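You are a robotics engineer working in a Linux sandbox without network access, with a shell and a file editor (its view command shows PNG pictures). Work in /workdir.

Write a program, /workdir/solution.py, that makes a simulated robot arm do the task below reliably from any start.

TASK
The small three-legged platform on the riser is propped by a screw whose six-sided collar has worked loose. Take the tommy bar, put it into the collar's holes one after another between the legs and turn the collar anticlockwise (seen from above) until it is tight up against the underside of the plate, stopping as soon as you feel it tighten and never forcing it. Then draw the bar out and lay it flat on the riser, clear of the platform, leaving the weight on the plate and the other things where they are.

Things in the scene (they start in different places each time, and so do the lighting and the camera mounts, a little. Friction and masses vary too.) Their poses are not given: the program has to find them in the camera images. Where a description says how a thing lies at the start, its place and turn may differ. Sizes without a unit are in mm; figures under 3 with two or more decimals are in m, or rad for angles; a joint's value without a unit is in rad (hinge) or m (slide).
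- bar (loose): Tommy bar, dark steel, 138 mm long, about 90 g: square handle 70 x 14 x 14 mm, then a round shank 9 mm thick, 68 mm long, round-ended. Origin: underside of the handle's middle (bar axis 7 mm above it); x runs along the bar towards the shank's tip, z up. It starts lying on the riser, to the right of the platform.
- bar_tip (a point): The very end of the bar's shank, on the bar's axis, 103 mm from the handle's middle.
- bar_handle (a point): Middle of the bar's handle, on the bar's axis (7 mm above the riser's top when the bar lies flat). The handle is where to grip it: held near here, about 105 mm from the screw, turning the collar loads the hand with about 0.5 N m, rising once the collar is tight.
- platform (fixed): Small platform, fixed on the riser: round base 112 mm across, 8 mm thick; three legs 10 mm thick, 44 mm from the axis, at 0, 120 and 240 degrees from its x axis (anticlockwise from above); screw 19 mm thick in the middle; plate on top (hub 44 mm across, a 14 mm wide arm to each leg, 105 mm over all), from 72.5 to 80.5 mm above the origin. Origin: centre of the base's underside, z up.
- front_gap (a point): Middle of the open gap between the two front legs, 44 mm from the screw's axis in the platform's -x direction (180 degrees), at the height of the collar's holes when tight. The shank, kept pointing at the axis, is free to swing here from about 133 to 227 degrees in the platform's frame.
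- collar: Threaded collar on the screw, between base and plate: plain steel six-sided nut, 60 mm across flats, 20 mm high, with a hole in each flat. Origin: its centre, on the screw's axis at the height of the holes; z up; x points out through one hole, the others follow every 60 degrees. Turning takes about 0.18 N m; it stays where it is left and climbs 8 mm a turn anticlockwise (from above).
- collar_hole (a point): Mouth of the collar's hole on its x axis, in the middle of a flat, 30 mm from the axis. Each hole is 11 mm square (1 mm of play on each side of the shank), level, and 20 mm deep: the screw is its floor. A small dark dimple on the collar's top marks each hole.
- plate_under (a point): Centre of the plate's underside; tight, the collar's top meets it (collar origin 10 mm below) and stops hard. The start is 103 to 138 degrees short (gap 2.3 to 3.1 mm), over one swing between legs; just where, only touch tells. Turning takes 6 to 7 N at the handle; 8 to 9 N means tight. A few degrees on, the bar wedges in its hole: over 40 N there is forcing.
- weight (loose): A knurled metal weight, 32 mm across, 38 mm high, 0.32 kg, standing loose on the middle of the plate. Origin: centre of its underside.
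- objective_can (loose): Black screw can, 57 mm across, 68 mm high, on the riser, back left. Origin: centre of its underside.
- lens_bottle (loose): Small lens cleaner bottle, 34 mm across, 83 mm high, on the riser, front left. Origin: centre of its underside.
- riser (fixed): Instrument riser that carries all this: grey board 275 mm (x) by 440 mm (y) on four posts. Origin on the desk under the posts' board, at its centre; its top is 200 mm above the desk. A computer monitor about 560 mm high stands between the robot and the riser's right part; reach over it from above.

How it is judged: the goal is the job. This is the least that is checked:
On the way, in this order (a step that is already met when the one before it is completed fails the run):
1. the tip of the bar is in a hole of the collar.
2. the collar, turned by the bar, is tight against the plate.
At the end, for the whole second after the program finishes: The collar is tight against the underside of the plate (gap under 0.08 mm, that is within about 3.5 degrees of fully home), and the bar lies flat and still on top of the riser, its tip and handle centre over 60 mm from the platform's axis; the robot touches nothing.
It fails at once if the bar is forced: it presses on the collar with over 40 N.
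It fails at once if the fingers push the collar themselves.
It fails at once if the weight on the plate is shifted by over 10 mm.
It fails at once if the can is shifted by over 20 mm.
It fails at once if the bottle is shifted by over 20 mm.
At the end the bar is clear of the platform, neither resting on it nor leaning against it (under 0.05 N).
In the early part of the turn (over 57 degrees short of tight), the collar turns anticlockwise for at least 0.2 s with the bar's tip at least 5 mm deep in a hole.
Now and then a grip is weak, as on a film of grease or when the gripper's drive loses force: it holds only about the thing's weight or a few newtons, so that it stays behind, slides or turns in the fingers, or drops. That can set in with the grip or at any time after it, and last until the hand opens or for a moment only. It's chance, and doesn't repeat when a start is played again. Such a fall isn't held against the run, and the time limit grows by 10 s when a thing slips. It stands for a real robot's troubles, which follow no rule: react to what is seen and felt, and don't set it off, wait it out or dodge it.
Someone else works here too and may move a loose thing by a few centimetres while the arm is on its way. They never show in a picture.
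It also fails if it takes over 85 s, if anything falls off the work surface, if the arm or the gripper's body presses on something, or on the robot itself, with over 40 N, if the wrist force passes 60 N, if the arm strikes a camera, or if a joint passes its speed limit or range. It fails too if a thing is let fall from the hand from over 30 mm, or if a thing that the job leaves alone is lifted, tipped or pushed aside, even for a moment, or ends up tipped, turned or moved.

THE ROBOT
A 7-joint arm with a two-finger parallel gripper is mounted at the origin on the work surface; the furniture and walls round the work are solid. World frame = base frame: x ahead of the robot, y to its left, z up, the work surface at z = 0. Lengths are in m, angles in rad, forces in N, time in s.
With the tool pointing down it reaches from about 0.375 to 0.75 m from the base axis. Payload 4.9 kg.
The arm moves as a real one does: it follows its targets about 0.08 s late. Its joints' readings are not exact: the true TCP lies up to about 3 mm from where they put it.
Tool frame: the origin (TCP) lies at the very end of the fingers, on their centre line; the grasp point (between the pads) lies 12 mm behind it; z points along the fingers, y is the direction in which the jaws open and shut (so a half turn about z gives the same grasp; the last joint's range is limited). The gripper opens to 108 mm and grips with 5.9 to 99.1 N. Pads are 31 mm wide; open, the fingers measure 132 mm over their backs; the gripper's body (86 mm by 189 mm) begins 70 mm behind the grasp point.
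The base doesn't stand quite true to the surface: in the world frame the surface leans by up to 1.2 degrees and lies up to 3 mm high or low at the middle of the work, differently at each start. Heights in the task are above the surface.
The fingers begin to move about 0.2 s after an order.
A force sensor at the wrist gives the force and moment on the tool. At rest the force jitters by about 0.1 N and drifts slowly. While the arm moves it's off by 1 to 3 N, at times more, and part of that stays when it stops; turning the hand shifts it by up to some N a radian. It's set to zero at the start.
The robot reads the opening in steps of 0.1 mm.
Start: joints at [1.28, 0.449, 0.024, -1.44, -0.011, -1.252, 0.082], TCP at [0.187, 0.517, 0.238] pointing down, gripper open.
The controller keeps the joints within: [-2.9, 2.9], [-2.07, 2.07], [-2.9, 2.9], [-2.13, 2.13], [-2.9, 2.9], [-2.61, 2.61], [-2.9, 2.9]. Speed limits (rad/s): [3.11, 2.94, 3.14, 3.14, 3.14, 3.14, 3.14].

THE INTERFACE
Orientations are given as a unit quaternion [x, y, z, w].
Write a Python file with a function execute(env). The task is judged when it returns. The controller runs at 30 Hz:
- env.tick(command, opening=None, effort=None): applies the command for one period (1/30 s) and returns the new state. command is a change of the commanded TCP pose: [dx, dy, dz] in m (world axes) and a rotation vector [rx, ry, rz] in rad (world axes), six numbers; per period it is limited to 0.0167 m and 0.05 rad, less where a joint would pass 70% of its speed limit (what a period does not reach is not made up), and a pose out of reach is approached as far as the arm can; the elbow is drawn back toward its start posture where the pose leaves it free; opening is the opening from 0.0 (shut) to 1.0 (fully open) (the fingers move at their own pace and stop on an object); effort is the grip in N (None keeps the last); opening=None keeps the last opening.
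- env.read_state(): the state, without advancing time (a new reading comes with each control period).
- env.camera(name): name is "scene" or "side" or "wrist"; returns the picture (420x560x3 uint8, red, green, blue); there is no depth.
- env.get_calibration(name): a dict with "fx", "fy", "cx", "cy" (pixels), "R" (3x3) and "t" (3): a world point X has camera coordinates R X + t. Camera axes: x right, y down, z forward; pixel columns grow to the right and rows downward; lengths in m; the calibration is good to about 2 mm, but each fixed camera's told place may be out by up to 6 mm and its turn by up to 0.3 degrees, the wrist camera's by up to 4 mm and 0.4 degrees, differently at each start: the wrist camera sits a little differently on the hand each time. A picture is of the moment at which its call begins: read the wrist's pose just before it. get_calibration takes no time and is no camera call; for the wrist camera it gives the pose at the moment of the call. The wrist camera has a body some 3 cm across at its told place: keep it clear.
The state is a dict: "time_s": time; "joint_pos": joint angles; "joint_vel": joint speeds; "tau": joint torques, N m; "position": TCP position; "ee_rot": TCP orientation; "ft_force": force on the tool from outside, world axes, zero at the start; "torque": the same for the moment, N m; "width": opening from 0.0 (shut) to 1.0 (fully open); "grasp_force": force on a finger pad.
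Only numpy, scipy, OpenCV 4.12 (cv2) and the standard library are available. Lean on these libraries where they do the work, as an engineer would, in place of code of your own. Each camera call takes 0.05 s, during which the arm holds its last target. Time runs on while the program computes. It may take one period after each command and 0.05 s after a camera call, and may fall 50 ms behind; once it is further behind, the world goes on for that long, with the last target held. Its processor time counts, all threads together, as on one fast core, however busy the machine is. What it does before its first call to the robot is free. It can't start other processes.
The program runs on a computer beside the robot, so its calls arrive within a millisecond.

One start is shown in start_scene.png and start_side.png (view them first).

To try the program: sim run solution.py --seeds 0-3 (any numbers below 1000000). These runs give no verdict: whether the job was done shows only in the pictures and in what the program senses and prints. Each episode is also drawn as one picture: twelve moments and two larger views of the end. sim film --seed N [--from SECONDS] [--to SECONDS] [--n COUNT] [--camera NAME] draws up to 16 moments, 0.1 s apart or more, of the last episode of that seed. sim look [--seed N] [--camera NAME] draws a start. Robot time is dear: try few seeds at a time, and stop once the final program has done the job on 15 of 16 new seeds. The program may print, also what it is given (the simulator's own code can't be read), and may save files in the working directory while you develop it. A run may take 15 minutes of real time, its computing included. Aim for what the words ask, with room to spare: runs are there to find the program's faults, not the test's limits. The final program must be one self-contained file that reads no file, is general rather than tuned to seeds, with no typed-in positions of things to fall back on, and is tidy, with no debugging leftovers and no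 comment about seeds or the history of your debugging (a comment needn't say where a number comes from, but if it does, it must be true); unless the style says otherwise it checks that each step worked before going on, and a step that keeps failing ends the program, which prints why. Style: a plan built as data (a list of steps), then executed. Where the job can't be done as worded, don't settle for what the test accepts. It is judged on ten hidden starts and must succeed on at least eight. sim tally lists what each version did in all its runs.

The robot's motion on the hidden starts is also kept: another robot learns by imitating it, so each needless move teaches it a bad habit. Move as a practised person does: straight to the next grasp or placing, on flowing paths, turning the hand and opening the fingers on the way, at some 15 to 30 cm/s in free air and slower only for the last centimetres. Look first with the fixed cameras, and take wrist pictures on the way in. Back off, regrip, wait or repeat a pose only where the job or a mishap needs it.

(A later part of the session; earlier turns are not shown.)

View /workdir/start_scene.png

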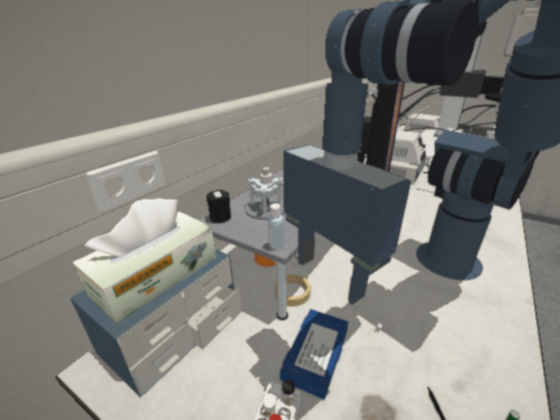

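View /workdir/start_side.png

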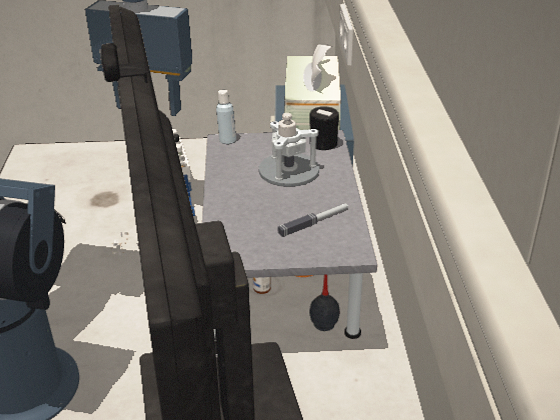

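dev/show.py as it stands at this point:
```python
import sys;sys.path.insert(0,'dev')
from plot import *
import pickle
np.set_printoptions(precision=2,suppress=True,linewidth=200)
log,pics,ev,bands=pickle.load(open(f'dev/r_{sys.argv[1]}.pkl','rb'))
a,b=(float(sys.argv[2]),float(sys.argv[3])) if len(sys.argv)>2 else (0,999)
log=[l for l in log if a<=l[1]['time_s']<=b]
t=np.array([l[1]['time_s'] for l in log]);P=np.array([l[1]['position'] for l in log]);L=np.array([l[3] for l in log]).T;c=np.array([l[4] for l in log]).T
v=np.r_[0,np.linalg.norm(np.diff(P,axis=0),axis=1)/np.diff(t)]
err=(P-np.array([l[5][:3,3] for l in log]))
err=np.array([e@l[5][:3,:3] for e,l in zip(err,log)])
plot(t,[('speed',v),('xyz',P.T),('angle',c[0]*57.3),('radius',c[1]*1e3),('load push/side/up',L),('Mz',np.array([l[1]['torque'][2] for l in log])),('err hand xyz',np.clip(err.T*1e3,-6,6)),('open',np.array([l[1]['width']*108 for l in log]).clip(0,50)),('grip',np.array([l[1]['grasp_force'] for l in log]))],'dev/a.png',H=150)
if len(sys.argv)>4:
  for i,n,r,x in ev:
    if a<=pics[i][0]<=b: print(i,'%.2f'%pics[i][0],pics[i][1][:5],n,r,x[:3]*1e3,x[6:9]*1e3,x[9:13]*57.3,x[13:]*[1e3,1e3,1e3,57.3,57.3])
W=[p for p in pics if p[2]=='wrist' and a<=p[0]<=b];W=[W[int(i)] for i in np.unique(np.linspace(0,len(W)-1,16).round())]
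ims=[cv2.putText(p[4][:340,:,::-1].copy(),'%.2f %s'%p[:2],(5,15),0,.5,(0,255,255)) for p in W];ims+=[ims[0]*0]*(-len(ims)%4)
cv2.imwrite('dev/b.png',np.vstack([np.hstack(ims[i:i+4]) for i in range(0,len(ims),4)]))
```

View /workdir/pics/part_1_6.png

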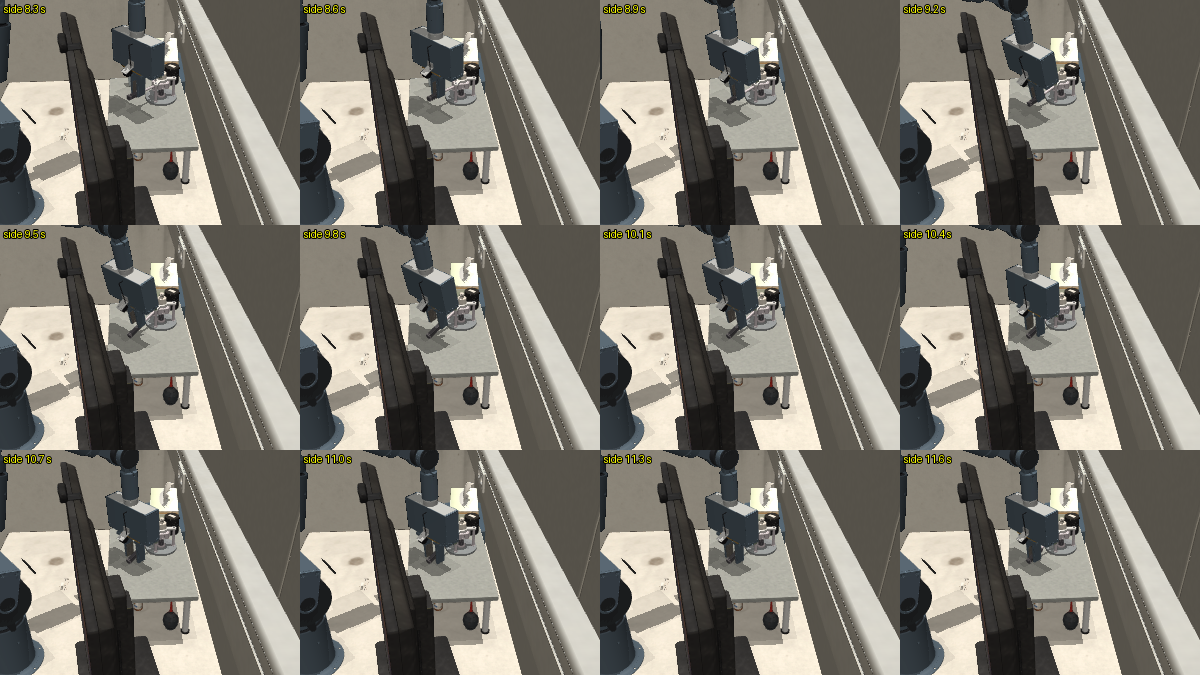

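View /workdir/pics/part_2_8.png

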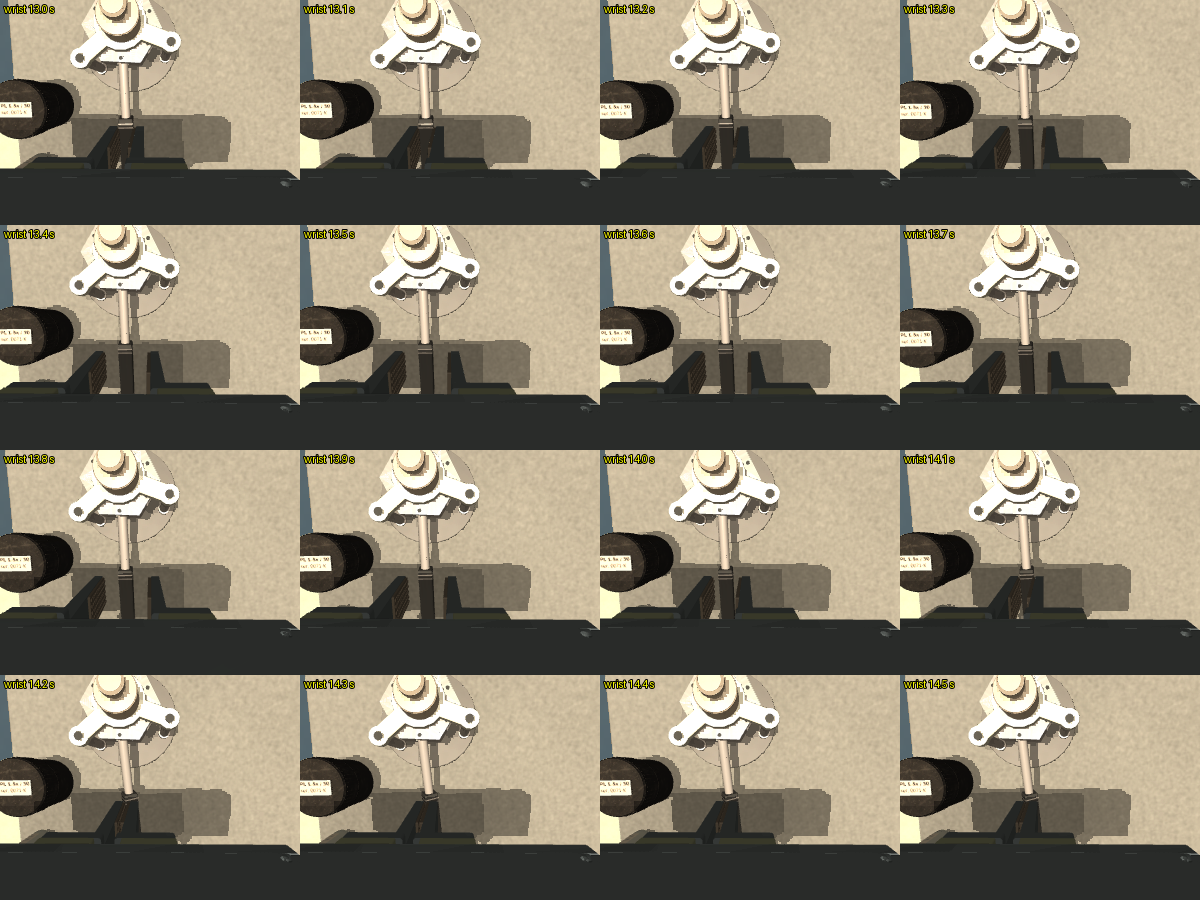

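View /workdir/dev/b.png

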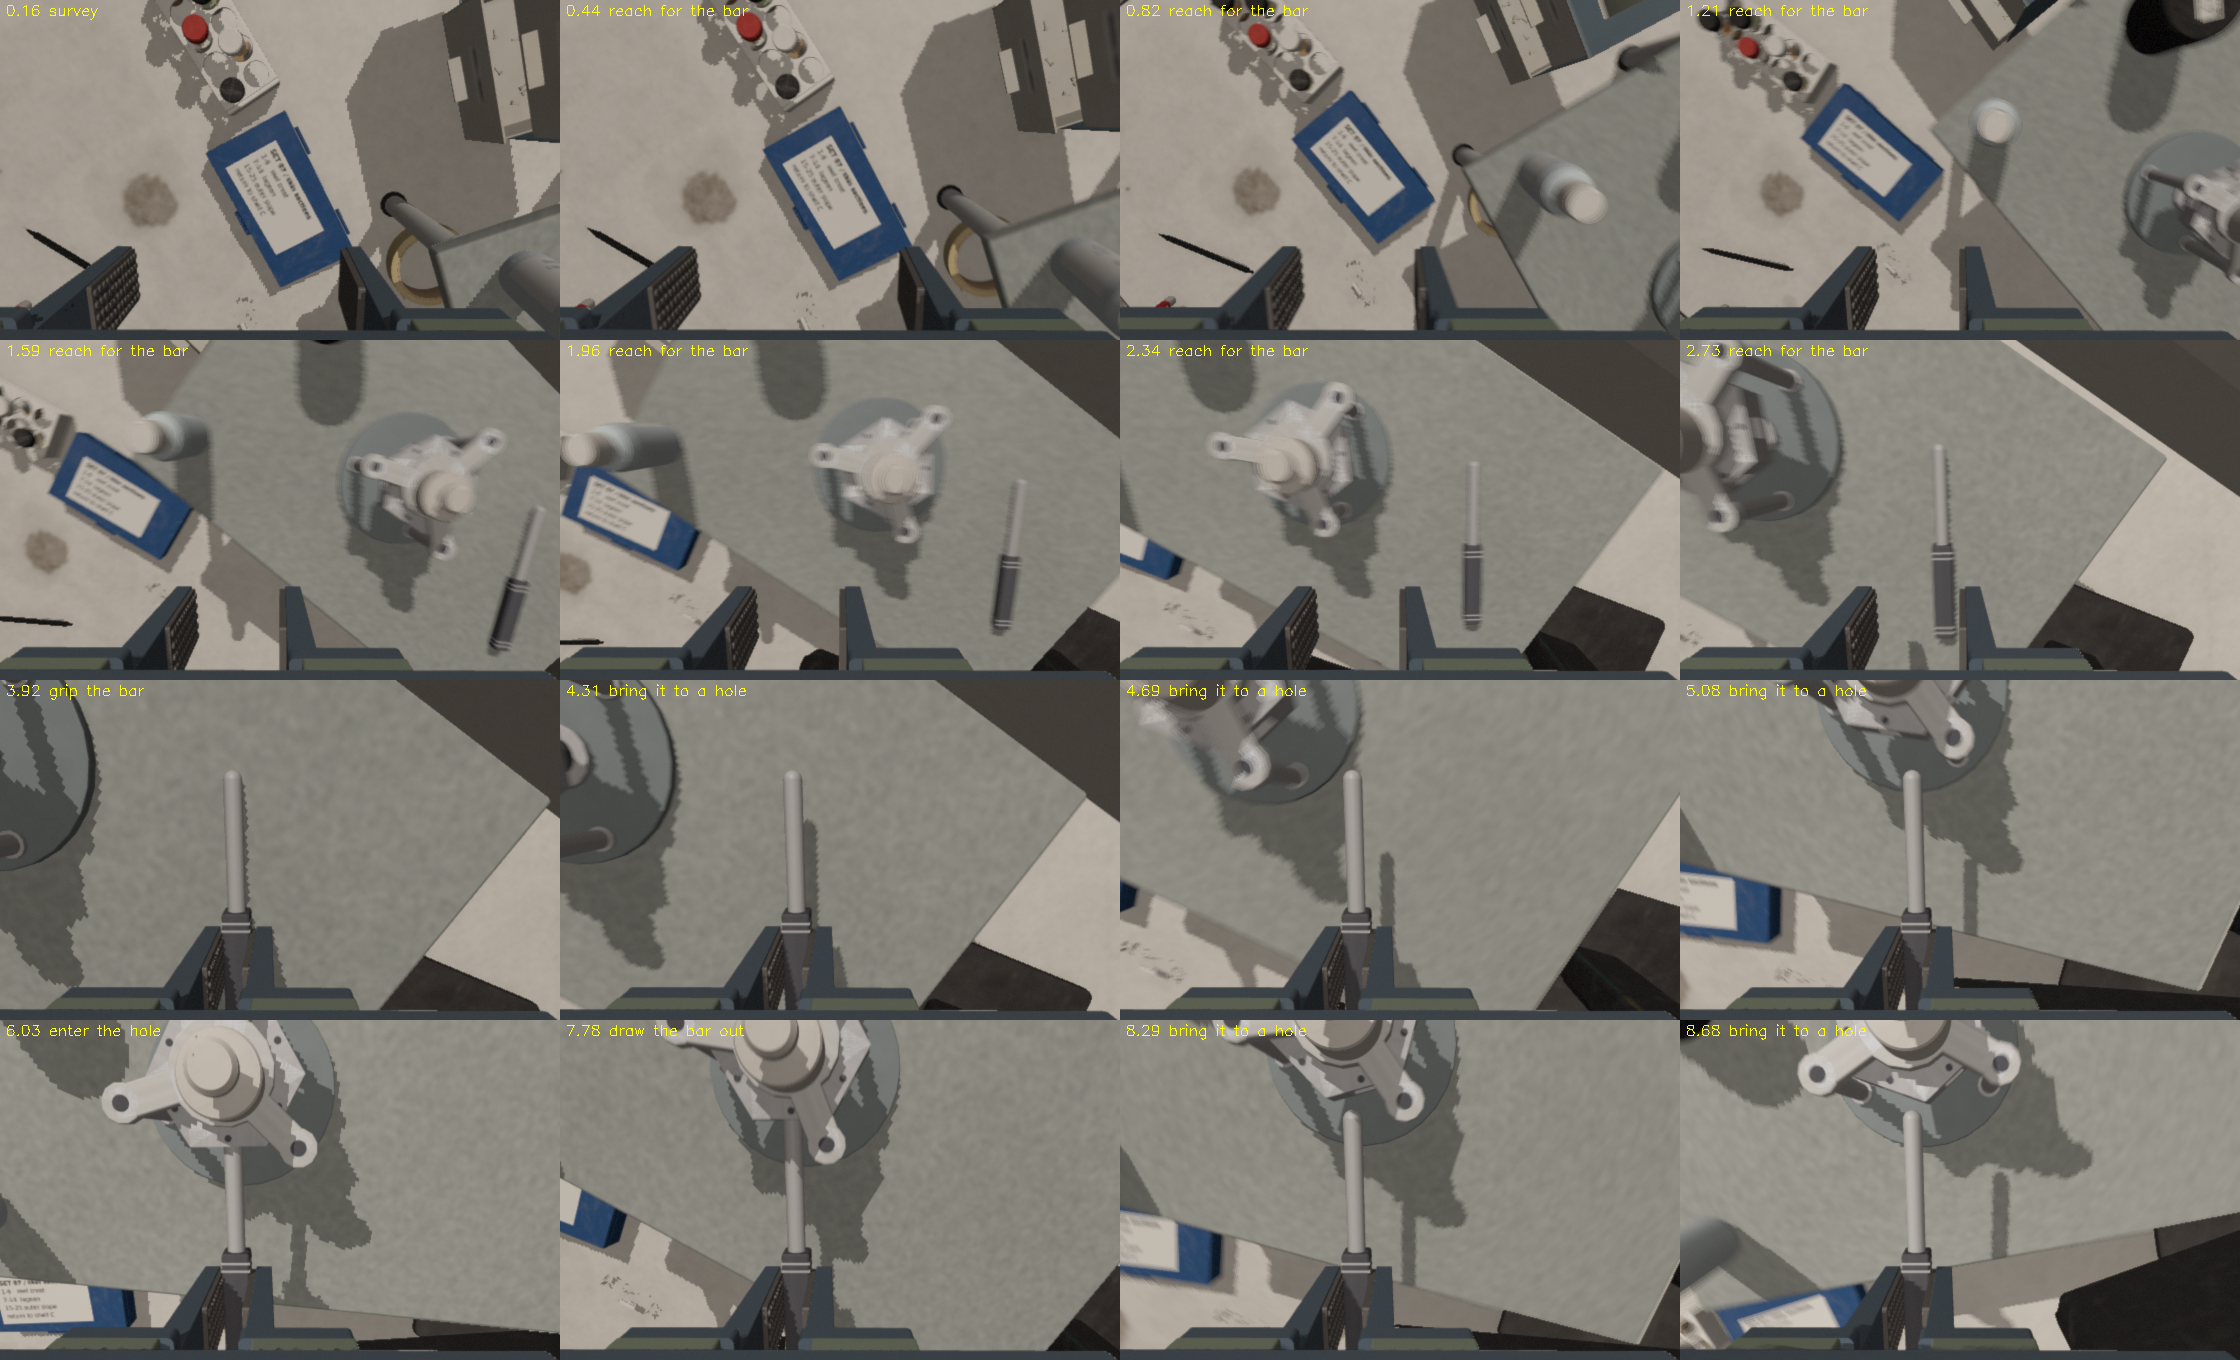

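```bash
cd /workdir; python3 dev/show.py 4392474 16.5 19; python3 - <<'E'
import pickle,glob,numpy as np
np.set_printoptions(precision=1,suppress=True,linewidth=220)
for f in sorted(glob.glob('dev/r_*.pkl')):
    log,pics,ev,b=pickle.load(open(f,'rb'))
    g=np.array([l[1]['grasp_force'] for l in log]);st=[l[0][:4] for l in log];t=np.array([l[1]['time_s'] for l in log])
    w=[(round(t[i],2),st[i],round(g[i])) for i in range(1,len(g)) if g[i]<50<=g[i-1] and st[i] in('brin','ente','turn','draw')]
    F=np.array([l[3][1] for l in log]);i=max(i for i in range(len(st)) if st[i]=='turn');i=i-30+np.argmax(F[i-30:i])
    print(f[6:-4],w,F[i-16:i+6])
E
```

View /workdir/dev/a.png

```text
4149349 [] [0.3 1.6 2.9 4.4 5.9 7.1 7.2 7.3 7.2 7.2 7.4 7.4 7.7 8.  8.6 9.1 9.5 9.5 9.1 6.9 3.9 1.1]
4215090 [] [7.  7.1 7.1 7.  7.  7.  7.  7.  7.  7.1 7.3 7.4 7.5 8.3 9.  9.5 9.8 9.8 7.3 3.9 0.9 0. ]
4247135 [] [ 6.7  6.7  6.8  6.7  6.7  6.8  6.8  6.8  6.9  7.1  7.3  7.5  8.2  9.3 10.2 10.9 11.1  8.6  4.7  0.8  0.2  0.4]
4291396 [] [ 6.8  6.8  6.8  6.7  6.8  6.7  6.8  6.8  6.8  6.9  7.1  7.2  7.3  7.9  8.8  9.5 10.2 10.1  7.8  3.9  0.6  0.2]
4305810 [] [ 6.6  6.6  6.6  6.6  6.6  6.5  6.7  6.8  7.   7.1  7.2  7.8  8.8  9.4 10.2 10.3 10.3  7.5  3.6  0.3 -0.2  0.5]
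4307066 [] [ 6.8  6.7  6.7  6.7  6.7  6.7  6.7  6.9  7.   7.2  7.3  7.6  8.8  9.9 10.8 11.  11.5  9.8  5.4  1.1  0.2  0.5]
4308590 [(np.float64(8.14), 'turn', 20), (np.float64(21.06), 'brin', 25)] [ 0.   0.1  0.1  0.1  0.1  0.3  0.   0.2 -0.1 -0.5 -0.7 -0.6 -0.5 -0.2 -0.   0.1  0.2  0.1  0.  -0.   0.  -0.1]
4358156 [] [ 6.8  6.7  6.7  6.7  6.7  6.7  6.8  6.9  7.   7.1  7.3  7.5  8.   8.9  9.6 10.2 11.1 10.4  6.7  2.1  0.1  0.4]
4379525 [] [6.8 6.8 6.7 6.8 6.8 6.7 6.8 6.8 6.9 7.  7.2 7.2 7.5 8.5 8.9 9.5 9.8 9.5 7.2 3.8 0.9 0.2]
4392474 [(np.float64(4.02), 'brin', 38)] [6.7 6.7 6.7 6.7 6.6 6.7 6.9 7.  7.2 7.4 7.7 7.9 8.2 8.2 8.4 8.5 8.6 8.3 8.1 7.8 7.3 6.4]
4410369 [(np.float64(4.39), 'brin', 45)] [ 6.8  6.9  6.8  6.9  6.8  6.8  6.8  6.8  7.   7.1  7.2  7.3  8.1  8.8  9.3  9.8 10.   7.5  4.   1.  -0.1  0.2]
4422867 [] [ 6.7  6.7  6.7  6.8  6.8  6.8  6.8  6.7  6.9  7.   7.2  7.3  8.   9.1 10.1 10.8 10.9  8.4  4.1  0.1  0.2  0.3]
4423507 [] [ 6.8  6.8  6.8  6.8  6.7  6.8  6.9  7.   7.2  7.2  7.4  7.6  7.7  8.5  9.5 10.2 10.4 10.4  8.4  4.7  0.6  0.2]
4437815 [(np.float64(11.99), 'turn', 45), (np.float64(19.81), 'turn', 25)] [ 0.2  0.3  2.4  3.8  5.2  6.5  7.   7.   7.1  7.2  7.3  7.4  7.9  8.5  8.8  9.3  9.5  9.3  7.5  4.2  1.3 -0.2]
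```

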